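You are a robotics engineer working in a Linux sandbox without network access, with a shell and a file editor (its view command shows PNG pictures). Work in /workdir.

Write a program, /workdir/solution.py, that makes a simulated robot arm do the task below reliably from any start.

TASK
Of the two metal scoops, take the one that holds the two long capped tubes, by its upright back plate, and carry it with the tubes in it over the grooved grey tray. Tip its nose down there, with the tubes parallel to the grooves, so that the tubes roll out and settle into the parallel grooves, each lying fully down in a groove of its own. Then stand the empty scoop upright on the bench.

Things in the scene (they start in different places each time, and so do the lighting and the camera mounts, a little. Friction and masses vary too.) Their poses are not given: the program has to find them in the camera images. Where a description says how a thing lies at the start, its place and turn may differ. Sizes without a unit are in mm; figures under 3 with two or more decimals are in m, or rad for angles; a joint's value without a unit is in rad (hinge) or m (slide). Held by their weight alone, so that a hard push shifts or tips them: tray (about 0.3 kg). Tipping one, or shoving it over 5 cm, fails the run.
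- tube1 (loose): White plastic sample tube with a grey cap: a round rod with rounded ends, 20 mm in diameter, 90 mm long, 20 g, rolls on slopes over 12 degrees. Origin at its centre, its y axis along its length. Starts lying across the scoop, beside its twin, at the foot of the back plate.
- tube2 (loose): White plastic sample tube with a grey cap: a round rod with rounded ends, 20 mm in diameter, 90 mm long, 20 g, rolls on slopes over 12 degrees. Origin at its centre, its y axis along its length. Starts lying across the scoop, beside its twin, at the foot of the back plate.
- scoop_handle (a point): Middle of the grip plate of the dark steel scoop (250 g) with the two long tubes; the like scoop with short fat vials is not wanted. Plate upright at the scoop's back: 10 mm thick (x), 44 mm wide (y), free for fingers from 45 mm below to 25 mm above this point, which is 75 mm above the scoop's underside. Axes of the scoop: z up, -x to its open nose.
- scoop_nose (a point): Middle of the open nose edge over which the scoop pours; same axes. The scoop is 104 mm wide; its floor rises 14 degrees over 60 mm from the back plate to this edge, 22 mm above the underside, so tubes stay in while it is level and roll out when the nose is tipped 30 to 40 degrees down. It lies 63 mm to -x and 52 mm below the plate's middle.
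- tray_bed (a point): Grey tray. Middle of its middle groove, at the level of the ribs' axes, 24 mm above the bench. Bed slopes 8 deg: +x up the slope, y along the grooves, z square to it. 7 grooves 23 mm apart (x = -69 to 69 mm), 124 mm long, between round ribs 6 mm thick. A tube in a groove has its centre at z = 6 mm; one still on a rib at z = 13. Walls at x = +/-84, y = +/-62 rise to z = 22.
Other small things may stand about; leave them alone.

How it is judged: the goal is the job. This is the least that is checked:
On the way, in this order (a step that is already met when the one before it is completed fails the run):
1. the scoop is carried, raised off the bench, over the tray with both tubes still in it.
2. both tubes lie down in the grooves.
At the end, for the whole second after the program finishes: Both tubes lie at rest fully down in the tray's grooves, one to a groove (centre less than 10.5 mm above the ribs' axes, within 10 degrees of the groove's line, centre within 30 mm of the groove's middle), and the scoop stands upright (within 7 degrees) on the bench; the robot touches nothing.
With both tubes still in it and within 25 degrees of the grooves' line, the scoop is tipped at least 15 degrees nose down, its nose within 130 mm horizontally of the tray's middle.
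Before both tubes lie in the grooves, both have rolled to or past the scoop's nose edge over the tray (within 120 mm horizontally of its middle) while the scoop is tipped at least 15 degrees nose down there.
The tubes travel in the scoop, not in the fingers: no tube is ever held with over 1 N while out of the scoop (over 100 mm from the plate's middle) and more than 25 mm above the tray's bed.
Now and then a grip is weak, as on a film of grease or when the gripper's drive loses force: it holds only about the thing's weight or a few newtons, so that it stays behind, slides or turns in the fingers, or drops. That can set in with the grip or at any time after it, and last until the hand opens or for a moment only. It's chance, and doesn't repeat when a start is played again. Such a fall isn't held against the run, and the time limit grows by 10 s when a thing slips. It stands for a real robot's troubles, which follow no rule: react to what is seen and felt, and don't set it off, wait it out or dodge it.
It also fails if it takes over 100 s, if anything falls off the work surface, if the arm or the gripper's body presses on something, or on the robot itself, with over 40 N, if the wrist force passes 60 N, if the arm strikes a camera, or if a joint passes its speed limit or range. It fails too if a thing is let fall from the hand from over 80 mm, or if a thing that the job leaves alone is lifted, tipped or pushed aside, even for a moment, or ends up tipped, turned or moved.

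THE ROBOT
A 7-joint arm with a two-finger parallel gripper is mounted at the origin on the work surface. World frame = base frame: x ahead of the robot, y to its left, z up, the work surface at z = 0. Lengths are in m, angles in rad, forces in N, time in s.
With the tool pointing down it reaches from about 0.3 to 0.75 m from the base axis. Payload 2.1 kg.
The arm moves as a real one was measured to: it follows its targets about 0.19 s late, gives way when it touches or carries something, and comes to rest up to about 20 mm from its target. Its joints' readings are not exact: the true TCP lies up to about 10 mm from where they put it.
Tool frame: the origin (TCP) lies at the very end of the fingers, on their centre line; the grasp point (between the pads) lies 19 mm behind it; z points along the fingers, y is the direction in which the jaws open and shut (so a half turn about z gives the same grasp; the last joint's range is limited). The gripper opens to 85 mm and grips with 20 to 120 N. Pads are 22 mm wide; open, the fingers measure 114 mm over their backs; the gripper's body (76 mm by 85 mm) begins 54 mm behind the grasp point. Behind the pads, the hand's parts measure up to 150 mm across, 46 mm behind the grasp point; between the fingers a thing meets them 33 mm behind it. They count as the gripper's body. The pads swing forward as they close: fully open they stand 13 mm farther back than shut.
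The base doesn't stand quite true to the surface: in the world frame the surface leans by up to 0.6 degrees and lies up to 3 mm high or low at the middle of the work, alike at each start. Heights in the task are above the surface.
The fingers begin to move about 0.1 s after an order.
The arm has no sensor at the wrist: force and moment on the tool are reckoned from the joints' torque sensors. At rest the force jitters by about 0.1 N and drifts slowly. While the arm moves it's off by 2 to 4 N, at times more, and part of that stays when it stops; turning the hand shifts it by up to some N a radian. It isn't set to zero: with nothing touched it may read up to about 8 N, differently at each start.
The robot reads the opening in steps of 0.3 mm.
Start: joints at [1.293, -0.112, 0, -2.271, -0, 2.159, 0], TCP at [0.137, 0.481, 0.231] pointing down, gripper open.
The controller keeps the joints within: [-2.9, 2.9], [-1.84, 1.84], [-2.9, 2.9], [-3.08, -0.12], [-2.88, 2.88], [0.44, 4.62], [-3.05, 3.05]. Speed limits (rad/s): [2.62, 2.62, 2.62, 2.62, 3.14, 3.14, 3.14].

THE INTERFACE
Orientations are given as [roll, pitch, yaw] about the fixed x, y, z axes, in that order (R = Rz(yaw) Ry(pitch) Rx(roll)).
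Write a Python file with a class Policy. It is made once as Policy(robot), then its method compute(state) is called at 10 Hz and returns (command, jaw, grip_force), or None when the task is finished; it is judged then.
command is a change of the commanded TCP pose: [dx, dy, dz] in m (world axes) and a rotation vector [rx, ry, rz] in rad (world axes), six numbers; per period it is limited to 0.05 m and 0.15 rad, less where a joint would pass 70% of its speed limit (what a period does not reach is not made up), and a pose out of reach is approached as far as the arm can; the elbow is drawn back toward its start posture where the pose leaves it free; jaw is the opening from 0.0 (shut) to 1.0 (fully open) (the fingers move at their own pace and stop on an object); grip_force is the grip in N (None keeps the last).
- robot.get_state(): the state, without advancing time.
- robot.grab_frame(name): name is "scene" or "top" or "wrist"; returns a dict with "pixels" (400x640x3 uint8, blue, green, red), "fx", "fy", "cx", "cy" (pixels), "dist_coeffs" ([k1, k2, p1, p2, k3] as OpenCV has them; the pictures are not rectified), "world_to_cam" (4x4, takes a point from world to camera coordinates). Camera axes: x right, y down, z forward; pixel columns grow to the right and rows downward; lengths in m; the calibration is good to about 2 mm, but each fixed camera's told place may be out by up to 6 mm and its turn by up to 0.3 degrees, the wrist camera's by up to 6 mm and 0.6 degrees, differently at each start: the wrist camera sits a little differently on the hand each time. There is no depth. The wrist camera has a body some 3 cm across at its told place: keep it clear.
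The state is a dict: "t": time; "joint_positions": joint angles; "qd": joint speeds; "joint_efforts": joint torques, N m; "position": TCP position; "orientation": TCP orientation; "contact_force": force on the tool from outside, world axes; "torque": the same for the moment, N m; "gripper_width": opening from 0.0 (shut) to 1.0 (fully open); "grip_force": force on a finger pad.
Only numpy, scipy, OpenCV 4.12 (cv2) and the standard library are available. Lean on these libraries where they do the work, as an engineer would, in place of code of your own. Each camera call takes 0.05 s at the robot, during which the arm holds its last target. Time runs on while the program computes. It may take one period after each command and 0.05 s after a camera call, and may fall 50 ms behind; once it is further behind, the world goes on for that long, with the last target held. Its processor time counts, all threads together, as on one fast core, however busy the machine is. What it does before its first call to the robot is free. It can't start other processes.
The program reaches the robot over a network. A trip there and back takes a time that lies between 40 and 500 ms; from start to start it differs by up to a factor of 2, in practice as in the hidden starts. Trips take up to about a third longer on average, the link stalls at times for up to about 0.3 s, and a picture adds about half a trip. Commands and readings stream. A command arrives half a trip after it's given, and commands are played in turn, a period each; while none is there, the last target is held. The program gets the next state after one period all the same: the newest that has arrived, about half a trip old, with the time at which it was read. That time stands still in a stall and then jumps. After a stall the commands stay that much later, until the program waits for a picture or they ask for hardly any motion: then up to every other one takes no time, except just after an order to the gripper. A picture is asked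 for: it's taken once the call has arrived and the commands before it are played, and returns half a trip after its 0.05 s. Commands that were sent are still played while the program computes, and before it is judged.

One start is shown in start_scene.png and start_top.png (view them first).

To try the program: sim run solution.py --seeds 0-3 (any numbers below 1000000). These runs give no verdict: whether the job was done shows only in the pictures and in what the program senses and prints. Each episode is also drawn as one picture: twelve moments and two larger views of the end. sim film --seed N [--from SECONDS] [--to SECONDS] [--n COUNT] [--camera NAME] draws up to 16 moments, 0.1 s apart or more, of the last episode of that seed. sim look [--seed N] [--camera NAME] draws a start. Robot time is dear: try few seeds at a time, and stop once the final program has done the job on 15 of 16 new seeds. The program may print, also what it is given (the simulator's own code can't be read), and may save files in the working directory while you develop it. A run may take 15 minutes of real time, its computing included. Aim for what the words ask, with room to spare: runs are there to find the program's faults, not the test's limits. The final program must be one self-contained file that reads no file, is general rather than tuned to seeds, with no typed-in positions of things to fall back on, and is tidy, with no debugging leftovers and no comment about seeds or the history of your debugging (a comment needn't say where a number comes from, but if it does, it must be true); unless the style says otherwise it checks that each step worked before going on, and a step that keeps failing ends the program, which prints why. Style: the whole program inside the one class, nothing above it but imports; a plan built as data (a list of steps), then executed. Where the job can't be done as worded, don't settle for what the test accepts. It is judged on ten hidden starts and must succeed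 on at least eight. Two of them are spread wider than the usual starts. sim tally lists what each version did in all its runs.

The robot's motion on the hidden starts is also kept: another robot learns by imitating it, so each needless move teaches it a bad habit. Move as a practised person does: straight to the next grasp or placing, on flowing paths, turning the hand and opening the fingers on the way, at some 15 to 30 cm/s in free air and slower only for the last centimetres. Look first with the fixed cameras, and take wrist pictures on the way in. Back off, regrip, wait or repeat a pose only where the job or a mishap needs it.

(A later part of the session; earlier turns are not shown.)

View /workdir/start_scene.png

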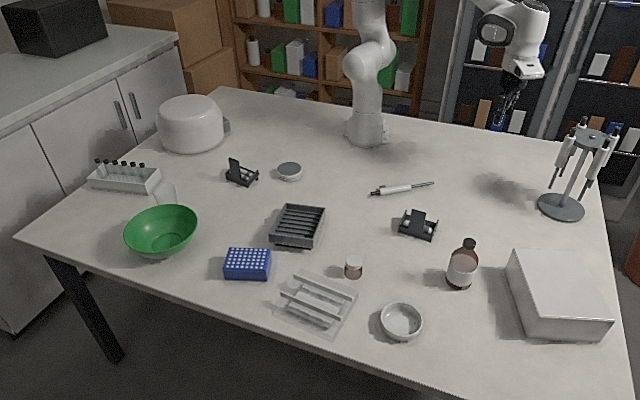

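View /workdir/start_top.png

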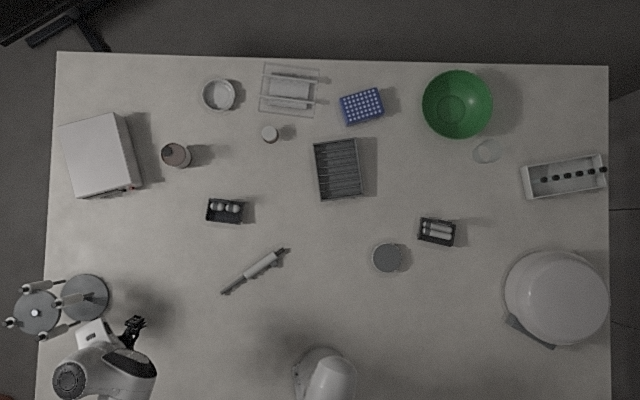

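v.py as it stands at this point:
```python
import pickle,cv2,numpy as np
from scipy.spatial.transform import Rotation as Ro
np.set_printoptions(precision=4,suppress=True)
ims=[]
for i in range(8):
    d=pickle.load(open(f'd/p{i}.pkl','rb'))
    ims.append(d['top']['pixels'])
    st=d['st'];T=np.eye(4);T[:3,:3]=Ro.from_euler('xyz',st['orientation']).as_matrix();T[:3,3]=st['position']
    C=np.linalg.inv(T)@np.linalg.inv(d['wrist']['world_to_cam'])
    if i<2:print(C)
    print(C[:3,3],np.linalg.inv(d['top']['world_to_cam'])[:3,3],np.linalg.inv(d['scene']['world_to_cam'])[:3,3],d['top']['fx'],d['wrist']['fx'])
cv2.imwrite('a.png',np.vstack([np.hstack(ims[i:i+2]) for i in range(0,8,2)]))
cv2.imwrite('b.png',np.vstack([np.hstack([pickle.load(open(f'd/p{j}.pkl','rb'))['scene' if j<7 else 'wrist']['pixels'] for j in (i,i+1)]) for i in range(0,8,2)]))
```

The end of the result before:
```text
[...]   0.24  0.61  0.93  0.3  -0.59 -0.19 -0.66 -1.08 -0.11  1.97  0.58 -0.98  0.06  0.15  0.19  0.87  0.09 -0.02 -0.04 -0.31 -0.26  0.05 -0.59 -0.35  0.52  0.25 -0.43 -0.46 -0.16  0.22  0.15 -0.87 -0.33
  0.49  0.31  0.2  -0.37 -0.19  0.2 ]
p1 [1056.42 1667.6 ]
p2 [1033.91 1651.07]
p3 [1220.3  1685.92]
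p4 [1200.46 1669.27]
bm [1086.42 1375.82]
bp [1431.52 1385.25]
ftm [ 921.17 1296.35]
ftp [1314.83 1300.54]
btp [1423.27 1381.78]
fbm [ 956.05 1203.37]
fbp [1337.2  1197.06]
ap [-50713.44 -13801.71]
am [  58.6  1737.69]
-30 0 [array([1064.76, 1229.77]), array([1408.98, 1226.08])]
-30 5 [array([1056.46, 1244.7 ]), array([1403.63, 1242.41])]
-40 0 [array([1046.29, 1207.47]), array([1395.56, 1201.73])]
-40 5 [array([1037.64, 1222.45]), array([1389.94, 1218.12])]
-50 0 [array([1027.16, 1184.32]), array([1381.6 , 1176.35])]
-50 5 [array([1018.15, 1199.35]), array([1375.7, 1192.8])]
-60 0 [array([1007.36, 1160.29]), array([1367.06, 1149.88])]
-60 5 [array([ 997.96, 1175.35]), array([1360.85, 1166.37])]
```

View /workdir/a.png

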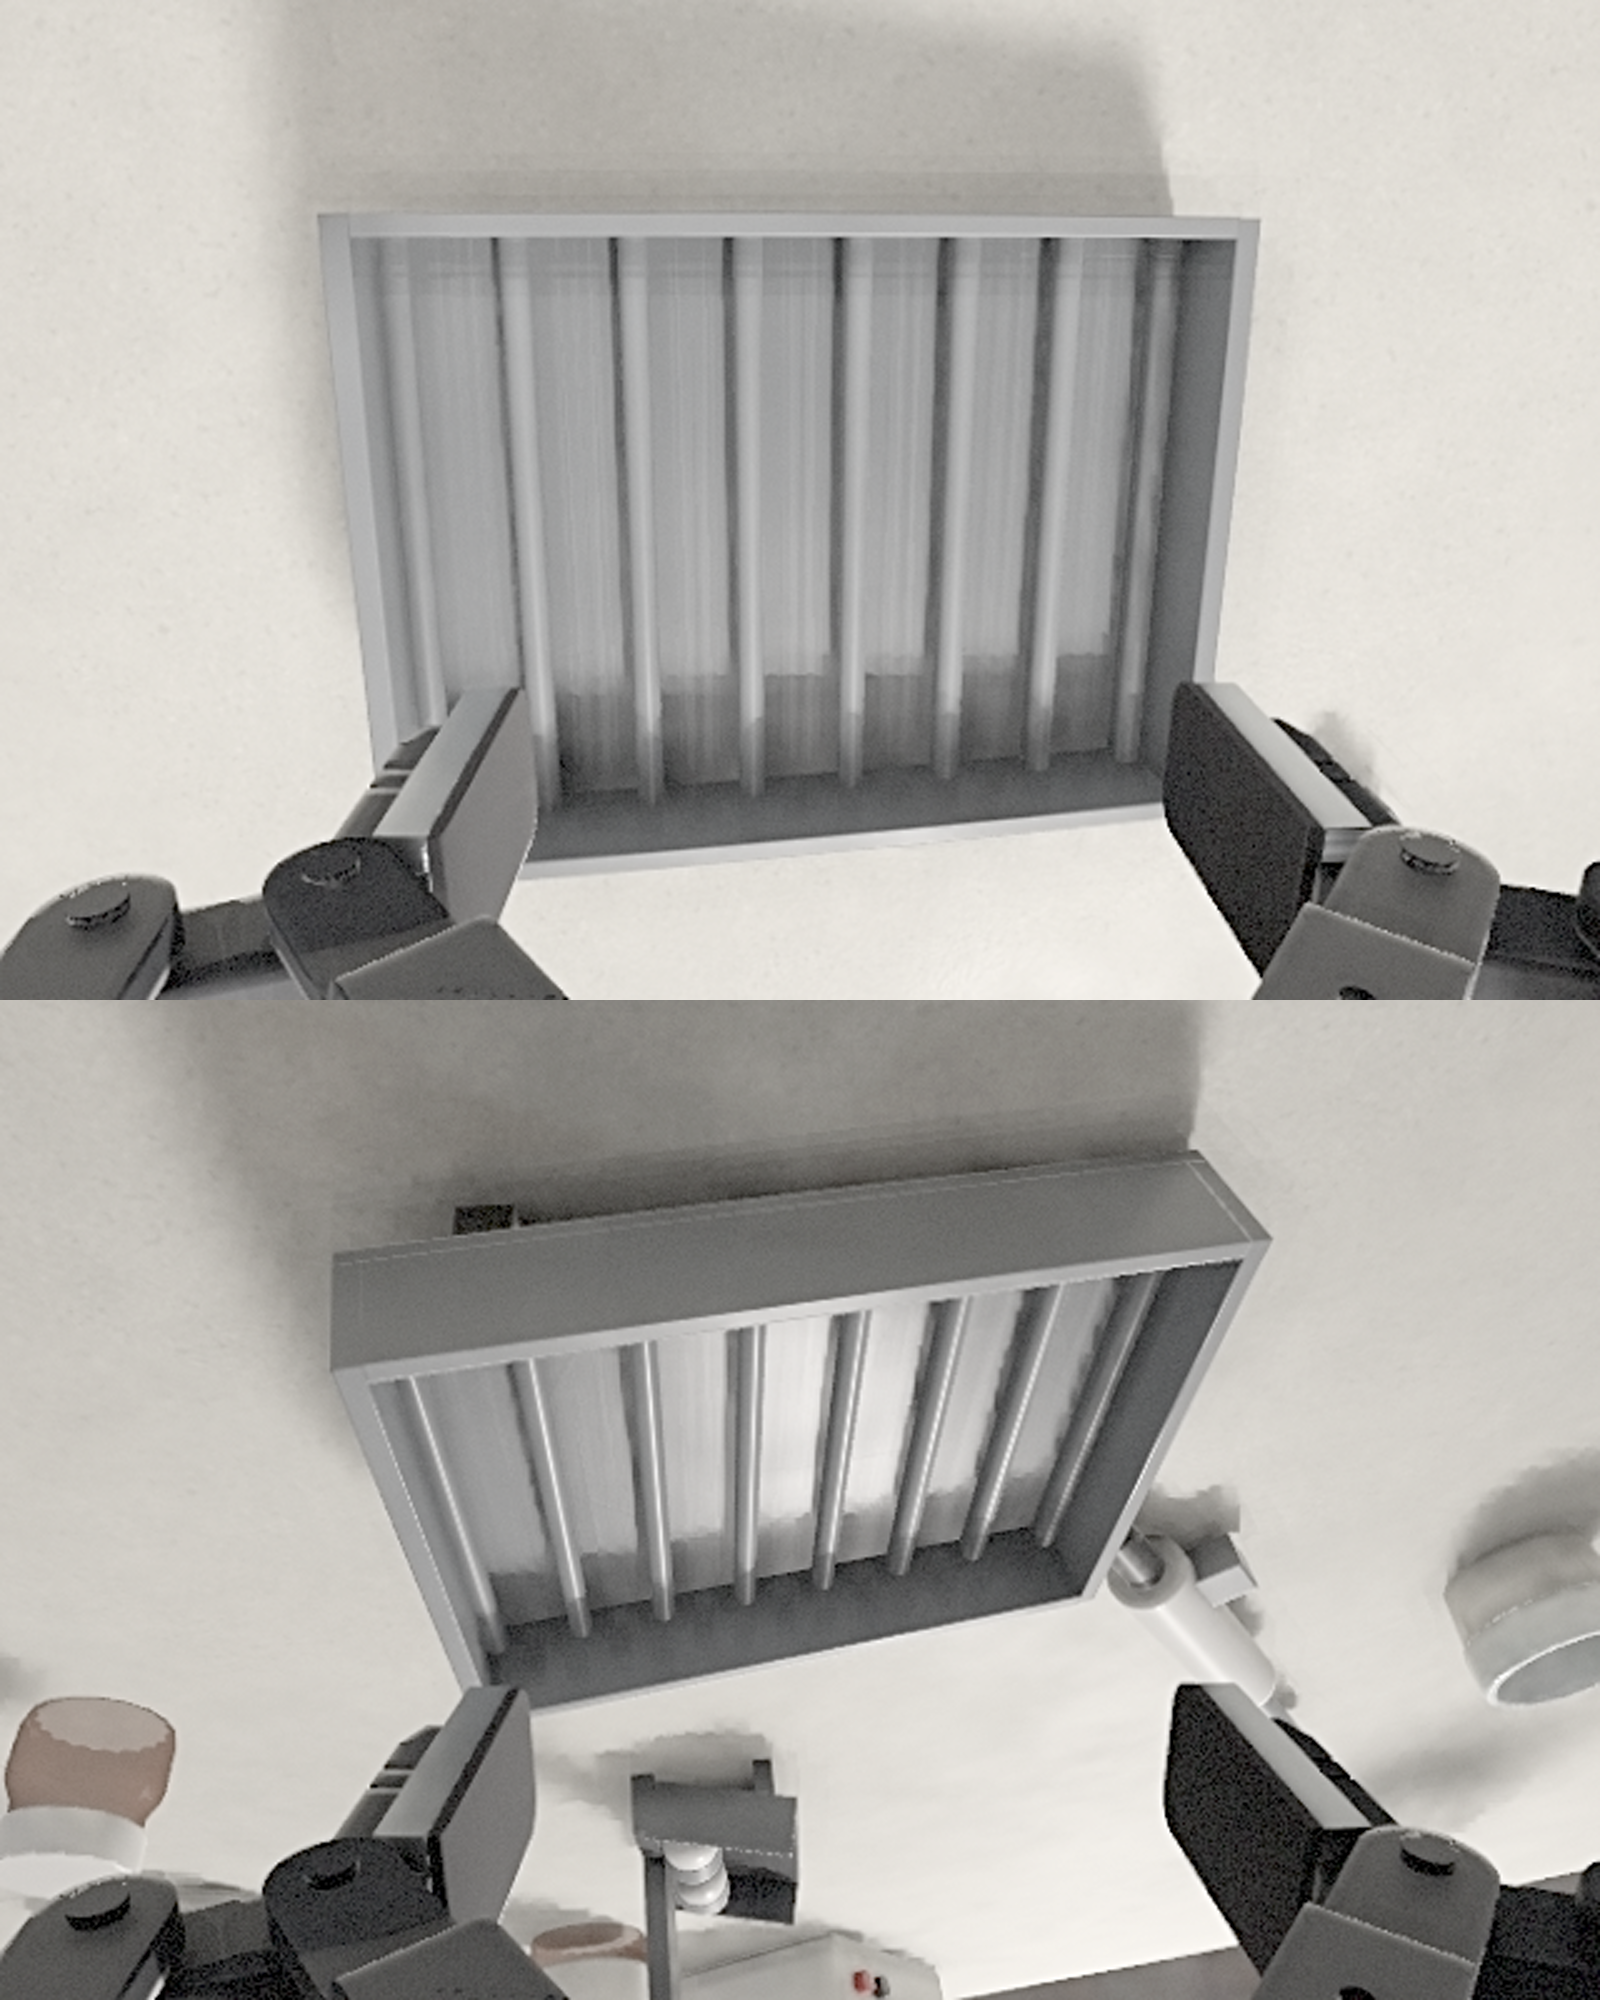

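```bash
cd /workdir; cat > vis.txt <<'E'
    # ------------------------------------------------------------------ geometry

    @staticmethod
    def pose(xyz=(0, 0, 0), roll=0.0, pitch=0.0, yaw=0.0):
        T = np.eye(4)
        T[:3, :3] = Rotation.from_euler("xyz", [roll, pitch, yaw]).as_matrix()
        T[:3, 3] = xyz
        return T

    @staticmethod
    def apply(T, points):
        return np.asarray(points) @ T[:3, :3].T + T[:3, 3]

    @staticmethod
    def heading(T):
        return np.arctan2(T[1, 0], T[0, 0])

    @staticmethod
    def between(A, B):
        """Shift and rotation vector, in world axes, that take pose A to pose B."""
        return np.r_[B[:3, 3] - A[:3, 3], Rotation.from_matrix(B[:3, :3] @ A[:3, :3].T).as_rotvec()]

    @staticmethod
    def moved(T, twist):
        out = np.eye(4)
        out[:3, :3] = Rotation.from_rotvec(twist[3:]).as_matrix() @ T[:3, :3]
        out[:3, 3] = T[:3, 3] + twist[:3]
        return out

    def solid(self, boxes, lines=(), step=4.0):
        """A shape for the edge fitter, from sizes in mm.

        boxes: (x range, y range, z range[, pitch about the shape's origin]); they make a dark outline.
        lines: (end, end, direction to the darker side), for edges inside the outline.
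        """
        segments, blocks = list(lines), []
        for box in boxes:
            R = self.pose(pitch=box[3] if len(box) > 3 else 0.0)[:3, :3]
            blocks.append((R, *np.array(box[:3], float).T / 1000))
            for a, b in combinations(product(*box[:3]), 2):
                if np.count_nonzero(np.subtract(a, b)) == 1:
                    segments.append((R @ a, R @ b, (0, 0, 0)))
        rows = []
        for a, b, dark in segments:
            run = np.subtract(b, a)
            length = np.linalg.norm(run)
            count = max(1, int(length / step))
            rows += [np.r_[a + run * (i + 0.5) / count, run / length, dark] for i in range(count)]
        rows = np.array(rows) / 1000
        return {"blocks": blocks, "points": rows[:, :3], "along": rows[:, 3:6], "dark": rows[:, 6:]}

    # -------------------------------------------------------------------- vision

    def view(self, frame, mount=np.eye(4)):
        """A picture made ready for measuring; mount corrects the camera's told pose."""
        grey = cv2.cvtColor(frame["pixels"], cv2.COLOR_BGR2GRAY).astype(np.float32)
        return {"K": np.array([[frame["fx"], 0, frame["cx"]], [0, frame["fy"], frame["cy"]], [0, 0, 1]]),
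                "dist": np.asarray(frame["dist_coeffs"], float),
                "to_cam": mount @ frame["world_to_cam"],
                "log": np.log(cv2.GaussianBlur(grey, (0, 0), 0.7) + 25),
                "screens": []}

    def project(self, view, points):
        cam = self.apply(view["to_cam"], points)
        xy = cam[..., :2] / np.maximum(cam[..., 2:], 1e-3)
        r2 = np.minimum((xy ** 2).sum(-1, keepdims=True), 2.0)
        k1, k2, p1, p2, k3 = view["dist"]
        tangential = np.array([p2, p1])
        xy = xy * (1 + r2 * (k1 + r2 * (k2 + r2 * k3)) + 2 * xy @ tangential[:, None]) + r2 * tangential
        return xy * view["K"][[0, 1], [0, 1]] + view["K"][:2, 2]

    @staticmethod
    def sample(image, uv):
        maps = uv.reshape(-1, uv.shape[-2], 2).astype(np.float32)
        return cv2.remap(image, maps, None, cv2.INTER_LINEAR, borderMode=cv2.BORDER_REPLICATE).reshape(uv.shape[:-1])

    def blocked(self, view, points, shape, T, reach=1.0):
        """Which sight lines meet the shape at pose T within reach times the way to their point."""
        back = np.linalg.inv(T)
        eye = self.apply(back, np.linalg.inv(view["to_cam"])[:3, 3])
        rays = self.apply(back, points) - eye
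        hit = np.zeros(len(points), bool)
        for R, low, high in shape["blocks"]:
            start, ray = eye @ R, rays @ R + 1e-12
            a, b = (low - start) / ray, (high - start) / ray
            enter, leave = np.minimum(a, b).max(1), np.maximum(a, b).min(1)
            hit |= (enter < leave) & (leave > 0) & (enter < reach)
        return hit

    def in_sight(self, view, points):
        uv = self.project(view, points)
        seen = ((uv > 3) & (uv < np.array(view["log"].shape[::-1]) - 4)).all(1)
        for shape, T in view["screens"]:
            seen &= ~self.blocked(view, points, shape, T)
        return seen

    def edges(self, view, shape, T):
        """The shape's visible edge points (own frame) and their image normals, dark to bright."""
        points = self.apply(T, shape["points"])
        sight = points - np.linalg.inv(view["to_cam"])[:3, 3]
        across = np.cross(shape["along"] @ T[:3, :3].T, sight)
        across *= 0.0007 / (np.linalg.norm(across, axis=1, keepdims=True) + 1e-12)
        left, right = (self.blocked(view, points + s * across, shape, T, np.inf) for s in (1, -1))
        side = np.where(shape["dark"].any(1), -np.sign((across * (shape["dark"] @ T[:3, :3].T)).sum(1)),
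                        right.astype(float) - left)
        keep = (side != 0) & self.in_sight(view, points) & ~self.blocked(view, points, shape, T, 0.99)
        points, across = points[keep], across[keep] * side[keep, None]
        uv = self.project(view, points)
        run = self.project(view, points + shape["along"][keep] @ T[:3, :3].T) - uv
        normal = run[:, ::-1] * [1, -1] / (np.linalg.norm(run, axis=1, keepdims=True) + 1e-9)
        normal *= np.sign((normal * (self.project(view, points + across) - uv)).sum(1, keepdims=True))
        return shape["points"][keep], normal

    def contrast(self, view, uv, normal, gap):
        """How clearly the picture steps from dark to bright at uv: up to 1."""
        rise = self.sample(view["log"], uv + gap * normal) - self.sample(view["log"], uv - gap * normal)
        return np.tanh(rise / 0.3)

    def support(self, view, shape, T, gap=1.2):
        points, normal = self.edges(view, shape, T)
        if len(points) < 12:
            return 0.0
        return self.contrast(view, self.project(view, self.apply(T, points)), normal, gap).mean()

    def slide(self, view, shape, T, span, step=0.002):
        """T shifted level, by up to span, to where the shape's edges match the picture best."""
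        points, normal = self.edges(view, shape, T)
        if len(points) < 12:
            return T
        grid = np.arange(-span, span + 1e-6, step)
        shifts = np.array(list(product(grid, grid, [0.0])))
        pixels = step * view["K"][0, 0] / self.apply(view["to_cam"], T[:3, 3])[2]
        uv = self.project(view, self.apply(T, points[::2]) + shifts[:, None])
        score = self.contrast(view, uv, normal[::2], max(1.2, 0.8 * pixels)).mean(1)
        return self.moved(T, np.r_[shifts[score.argmax()], 0, 0, 0])

    def fit(self, view, shape, T, spread, ranges=(6, 4, 3, 2, 2)):
        """Pose that lays the shape's edges on the picture's, and its support.

        spread: how far the start T may be out along and about the world's axes.
        ranges: how many pixels to each side an edge is sought in each round.
        """
        start, prior = T, np.diag(1 / np.square(spread))
        for reach in ranges:
            own, normal = self.edges(view, shape, T)
            if len(own) < 12:
                return T, 0.0
            points = self.apply(T, own)
            uv = self.project(view, points)
            offsets = np.linspace(-reach, reach, 25)
            probes = uv[:, None] + offsets[:, None] * normal[:, None]
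            rise = (self.sample(view["log"], probes + 0.8 * normal[:, None])
                    - self.sample(view["log"], probes - 0.8 * normal[:, None]))
            best = (rise * np.exp(-0.5 * (offsets / reach) ** 2)).argmax(1)
            miss = offsets[best]
            clear = np.clip(rise[np.arange(len(best)), best] / 0.2, 0, 1) ** 2
            pull = np.stack([((self.project(view, points + d) - uv) * normal).sum(1) for d in np.eye(3) * 1e-4], 1) / 1e-4
            J = np.hstack([pull, np.cross(points - T[:3, 3], pull)])
            delta = np.zeros(6)
            for _ in range(4):
                weight = 0.2 * clear / (1 + ((miss - J @ delta) / (0.3 * reach)) ** 2) ** 2
                delta = np.linalg.solve((J.T * weight) @ J + prior,
                                        (J.T * weight) @ miss - prior @ self.between(start, T))
            T = self.moved(T, delta)
        return T, self.support(view, shape, T)

    def match(self, top, patches, height, count):
        """The best places and headings, over the reachable bench, of a flat pattern seen from above.

        patches: (x range, y range, shade) in mm, painted in turn; the first is the bench around the thing.
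        """
        cell = 0.004
        xs, ys = np.arange(0.15, 0.9, cell), np.arange(-0.65, 0.65, cell)
        grid = np.stack(np.meshgrid(xs, ys, [height], indexing="ij"), -1)[:, :, 0]
        plan = self.sample(top["log"], self.project(top, grid))
        half = int(np.hypot(*np.abs(patches[0][:2]).max(1)) / 1000 / cell) + 1
        u, v = np.mgrid[-half:half + 1, -half:half + 1] * cell * 1000
        found = []
        for yaw in np.radians(np.arange(-180, 180, 6)):
            x, y = u * np.cos(yaw) + v * np.sin(yaw), v * np.cos(yaw) - u * np.sin(yaw)
            pattern = np.zeros(u.shape)
            for i, ((x0, x1), (y0, y1), shade) in enumerate(patches):
                cover = np.clip(np.minimum(np.minimum(x - x0, x1 - x), np.minimum(y - y0, y1 - y)) / 4 + 0.5, 0, 1)
                pattern += cover * (shade - pattern)
                if i == 0:
                    mask = cover
            pattern = (pattern - mask * pattern.sum() / mask.sum()).astype(np.float32)
            mask = (mask / mask.sum()).astype(np.float32)
            variance = cv2.filter2D(plan ** 2, -1, mask) - cv2.filter2D(plan, -1, mask) ** 2
            score = cv2.filter2D(plan, -1, pattern) / np.sqrt((variance + 0.01) * (pattern ** 2).sum() / mask.max())
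            for _ in range(count):
                i, j = np.unravel_index(score.argmax(), score.shape)
                found.append((score[i, j], self.pose((xs[i], ys[j], 0), yaw=yaw)))
                cv2.circle(score, (int(j), int(i)), 18, -1, -1)
        best = []
        for score, T in sorted(found, key=lambda item: -item[0]):
            if all(np.linalg.norm(T[:3, 3] - other[:3, 3]) > 0.09 for _, other in best):
                best.append((score, T))
        return best[:count]
E
cat > shapes.txt <<'E'
        ramp = np.radians(14)
        self.scoop_shape = self.solid([
            ((-5, 5), (-22, 22), (0, 100)), ((-5, 5), (-52, 52), (0, 24)), ((-57, -49), (-52, 52), (0, 16)),
            ((-67, -7), (-52, 52), (2, 6), ramp),
            ((-67, -7), (-52, -48), (2, 26), ramp), ((-67, -7), (48, 52), (2, 26), ramp)], step=3)
        self.tray_shape = self.solid([((-88, 88), (-66, 66), (-10, 22))], [
            line for s in (-1, 1) for line in (((84 * s, -62, 22), (84 * s, 62, 22), (-s, 0, 0)),
                                               ((-84, 62 * s, 22), (84, 62 * s, 22), (0, -s, 0)))])
        self.pad_shape = self.solid([((-11, 11), (42.5, 49.5), (-50, -13)), ((-11, 11), (-49.5, -42.5), (-50, -13))], step=1.5)
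E
cat > mk.py <<'E'
import pickle,cv2,numpy as np,time
from scipy.spatial.transform import Rotation
from itertools import product,combinations
np.set_printoptions(precision=2,suppress=True,linewidth=200)
exec("class V:\n    def __init__(self):\n"+open('shapes.txt').read()+open('vis.txt').read())
def draw(s,v,items,z=3,box=None,size=(420,420)):
    im=np.exp(v['log'])-25; im=cv2.cvtColor((np.clip(im/230,0,1)**.7*255).astype('u1'),cv2.COLOR_GRAY2BGR)
    uvs=[s.project(v,s.apply(T,s.edges(v,sh,T)[0])) for sh,T in items]
    a=np.vstack(uvs)
    if len(a)==0:a=np.array([[0,0],[640,400.]])
    c=(a.min(0)+a.max(0))/2; z=min(np.array(size)/(np.ptp(a,axis=0)+24))
    if box: c=np.array([320,200]);z=size[0]/640
    M=np.array([[z,0,size[0]/2-z*c[0]],[0,z,size[1]/2-z*c[1]]])
    im=cv2.warpAffine(im,M,size,flags=cv2.INTER_CUBIC)
    for k,uv in enumerate(uvs):
        for p in uv@M[:,:2].T+M[:,2]: cv2.circle(im,(int(round(p[0])),int(round(p[1]))),1,[(0,0,255),(0,200,0),(255,0,0),(0,200,255)][k%4],-1)
    return im
def sheet(ims,n,name='a.png'):
    ims=ims+[ims[0]*0]*(-len(ims)%n)
    cv2.imwrite(name,np.vstack([np.hstack(ims[i:i+n]) for i in range(0,len(ims),n)]))
def show(T): return np.r_[T[:3,3]*1e3,np.degrees(Rotation.from_matrix(T[:3,:3]).as_euler('xyz'))]
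E
cat > t1.py <<'E'
from mk import *
s=V();ims=[];cv2.setNumThreads(1)
SC=[((-76,17),(-64,64),1),((-64,5),(-52,52),0),((-44,-6),(-43,43),.9)]
TR=[((-103,103),(-81,81),1),((-87,87),(-66,66),.3)]
bed=s.pose((0,0,.024),pitch=np.radians(-8));flip=s.pose(yaw=np.pi)
for i in range(8):
    d=pickle.load(open(f'd/p{i}.pkl','rb'));top,sc=s.view(d['top']),s.view(d['scene'])
    t=time.time();a=s.match(top,SC,.025,3);b=s.match(top,TR,.04,2);print(i,time.time()-t,[(round(float(x),2),show(T)[[0,1,5]]) for x,T in a+b])
    for sh,T0,F,B in((s.scoop_shape,a[0][1],s.pose((-.055,0,0),yaw=np.pi),np.eye(4)),(s.tray_shape,b[0][1],flip,bed)):
        o=[]
        for T in (T0@B,T0@F@B):
            T1,q1=s.fit(top,sh,T,[.01,.01,1e-4,1e-4,1e-4,.1],(3,2,2))
            T2,q2=s.fit(sc,sh,s.slide(sc,sh,T1,.021,.003),[.01,.01,1e-4,1e-4,1e-4,.03],(2,2))
            o.append((q1+q2,T1,T2));print('   %.2f %.2f'%(q1,q2),show(T1),show(T2))
        _,T1,T2=max(o,key=lambda x:x[0]);ims+=[draw(s,top,[(sh,T1)],size=(230,230)),draw(s,sc,[(sh,T2)],size=(230,230))]
sheet(ims,8)
ims=[]
for i in range(8):
    d=pickle.load(open(f'd/p{i}.pkl','rb'));w=s.view(d['wrist']);H=s.pose(d['st']['position'],*d['st']['orientation'])
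    T,q=s.fit(w,s.pad_shape,s.slide(w,s.pad_shape,H,.008,.001),[.005]*3+[1e-4]*3,(8,6,4,3,2,2));print(show(np.linalg.inv(H)@T)[:3],q)
    ims.append(draw(s,w,[(s.pad_shape,T)],size=(900,300)))
sheet(ims,2,'b.png')
E
python3 t1.py
```

View /workdir/a.png

View /workdir/b.png

```text
0 2.647104263305664 [(0.82, array([ 566., -306.,   12.])), (0.62, array([586., 338., -12.])), (0.54, array([ 422.,   86., -108.])), (0.61, array([454.,  78., -18.])), (0.57, array([ 798., -342., -180.]))]
   0.86 0.92 [ 566.14 -306.11   -0.      0.     -0.     13.46] [ 551.   -308.72   -0.      0.     -0.     13.45]
   0.85 0.53 [ 509.55 -318.61   -0.      0.      0.   -165.88] [ 499.47 -320.33   -0.     -0.      0.   -165.67]
   0.47 0.58 [454.25  75.83  24.    -0.    -8.   -17.15] [431.56  71.49  24.    -0.    -8.   -16.9 ]
   0.44 0.46 [449.81  77.35  24.     0.    -8.   163.52] [454.75  77.48  24.    -0.    -8.   163.82]
1 2.577000379562378 [(0.85, array([ 422., -302.,    0.])), (0.47, array([ 610.,   18., -168.])), (0.45, array([ 438.,  318., -162.])), (0.79, array([ 586.,   22., -162.])), (0.6, array([ 790.,  -70., -102.]))]
   0.88 0.95 [ 422.   -304.48   -0.      0.     -0.      0.3 ] [ 435.25 -309.89   -0.      0.     -0.      0.01]
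   0.83 0.53 [ 365.07 -303.87   -0.     -0.     -0.   -179.33] [ 382.47 -307.88   -0.      0.     -0.   -179.44]
   0.77 0.40 [ 583.9    20.64   24.      0.     -8.   -164.72] [ 583.22    8.11   24.      0.     -8.   -165.15]
   0.70 0.66 [586.54  21.47  24.     0.    -8.    15.69] [597.75  12.91  24.    -0.    -8.    15.77]
2 2.6050918102264404 [(0.81, array([ 506., -306.,  -18.])), (0.65, array([590., 330., -36.])), (0.54, array([ 530.,   70., -102.])), (0.72, array([498.,  78., -12.])), (0.6, array([774., -90., -60.]))]
   0.92 0.94 [ 505.16 -307.59   -0.      0.     -0.    -16.89] [ 503.42 -298.01   -0.      0.     -0.    -16.83]
   0.75 0.49 [ 451.32 -290.36   -0.      0.      0.    163.07] [ 451.95 -280.91   -0.     -0.     -0.    163.03]
   0.62 0.54 [500.11  78.04  24.    -0.    -8.   -14.01] [496.74  80.51  24.     0.    -8.   -14.  ]
   0.60 0.49 [496.84  78.76  24.     0.    -8.   166.77] [515.72  88.07  24.    -0.    -8.   166.68]
3 2.50321888923645 [(0.74, array([ 582., -254.,  -18.])), (0.65, array([506., 310.,   0.])), (0.52, array([538., -18., -90.])), (0.63, array([ 506.,  -14., -174.])), (0.57, array([ 798., -346.,   -6.]))]
   0.92 0.93 [ 582.28 -256.19   -0.      0.     -0.    -16.33] [ 584.31 -252.44   -0.      0.     -0.    -16.35]
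   0.70 0.50 [ 527.53 -239.69   -0.      0.      0.    163.17] [ 533.63 -234.78   -0.      0.     -0.    163.17]
   0.53 0.44 [ 503.52  -16.58   24.      0.     -8.   -176.46] [ 528.49   -0.9    24.     -0.     -8.   -176.34]
   0.57 0.37 [507.54 -15.63  24.     0.    -8.     3.15] [512.54 -12.9   24.     0.    -8.     2.8 ]
4 2.5915164947509766 [(0.78, array([ 530., -242.,  -24.])), (0.61, array([530., 262.,   6.])), (0.54, array([ 482.,   98., -102.])), (0.68, array([514.,  90., -12.])), (0.6, array([ 794., -342.,  -12.]))]
   0.87 0.89 [ 528.87 -243.54   -0.      0.     -0.    -23.77] [ 527.7  -247.37   -0.      0.     -0.    -23.73]
   0.71 0.40 [ 476.96 -219.66   -0.      0.      0.    155.81] [ 479.11 -225.32    0.      0.     -0.    155.87]
   0.62 0.55 [515.46  91.    24.    -0.    -8.   -14.35] [507.71  88.05  24.    -0.    -8.   -14.3 ]
   0.55 0.51 [512.7   91.15  24.     0.    -8.   167.77] [530.24  95.62  24.     0.    -8.   167.5 ]
5 2.547600746154785 [(0.75, array([526., 306.,  12.])), (0.61, array([ 526., -286.,   36.])), (0.46, array([578.,  42., -96.])), (0.72, array([606.,  38.,  -6.])), (0.58, array([ 782., -354., -114.]))]
   0.83 0.83 [525.69 308.98  -0.    -0.    -0.    11.32] [525.13 307.4   -0.     0.    -0.    11.47]
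   0.74 0.66 [ 468.98  297.56   -0.     -0.      0.   -169.86] [ 473.14  297.7    -0.     -0.     -0.   -169.56]
   0.58 0.62 [609.91  39.05  24.     0.    -8.    -4.69] [612.77  40.24  24.     0.    -8.    -4.56]
   0.57 0.46 [603.99  39.34  24.    -0.    -8.   176.04] [629.93  41.98  24.     0.    -8.   175.66]
6 2.610992193222046 [(0.81, array([474., 214., -24.])), (0.58, array([ 478., -262.,  -12.])), (0.56, array([618.,  66., -96.])), (0.69, array([582.,  70.,  -6.])), (0.63, array([ 818., -114.,  -78.]))]
   0.82 0.97 [474.12 218.76  -0.    -0.     0.   -22.11] [465.12 207.79  -0.    -0.     0.   -22.16]
   0.74 0.51 [422.95 240.31  -0.     0.    -0.   155.3 ] [416.15 228.57   0.    -0.    -0.   155.86]
   0.57 0.58 [584.95  70.25  24.     0.    -8.    -6.93] [581.85  64.07  24.    -0.    -8.    -7.22]
   0.58 0.50 [580.47  70.21  24.    -0.    -8.   173.95] [599.7   69.39  24.    -0.    -8.   173.92]
7 2.51969051361084 [(0.82, array([ 514., -330.,    0.])), (0.62, array([514., 330., -18.])), (0.56, array([ 598.,  -10., -102.])), (0.7, array([630., -14., -12.])), (0.6, array([ 822., -118.,  -96.]))]
   0.91 0.94 [ 512.84 -332.17   -0.      0.     -0.     -2.1 ] [ 505.11 -330.13   -0.      0.     -0.     -2.45]
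   0.90 0.45 [ 456.23 -332.5    -0.      0.     -0.    178.94] [ 452.04 -326.43   -0.      0.     -0.    178.87]
   0.66 0.61 [632.44 -14.85  24.    -0.    -8.    -9.56] [624.44 -11.85  24.     0.    -8.    -9.4 ]
   0.53 0.47 [630.74 -14.84  24.     0.    -8.   171.12] [643.51  -3.47  24.     0.    -8.   171.24]
[ 1.64 -1.88 -3.16] 0.42697394
[ 0.99  4.16 -2.61] 0.4114218
[ 3.22 -0.38 -1.76] 0.41932568
[ 6.04 -1.16 -1.18] 0.34025985
[-2.71  0.08  2.95] 0.33900717
[ 3.53 -4.86  1.37] 0.38057527
[-5.32 -1.13  0.31] 0.33690697
[-1.27  1.69 -3.19] 0.34130982
```

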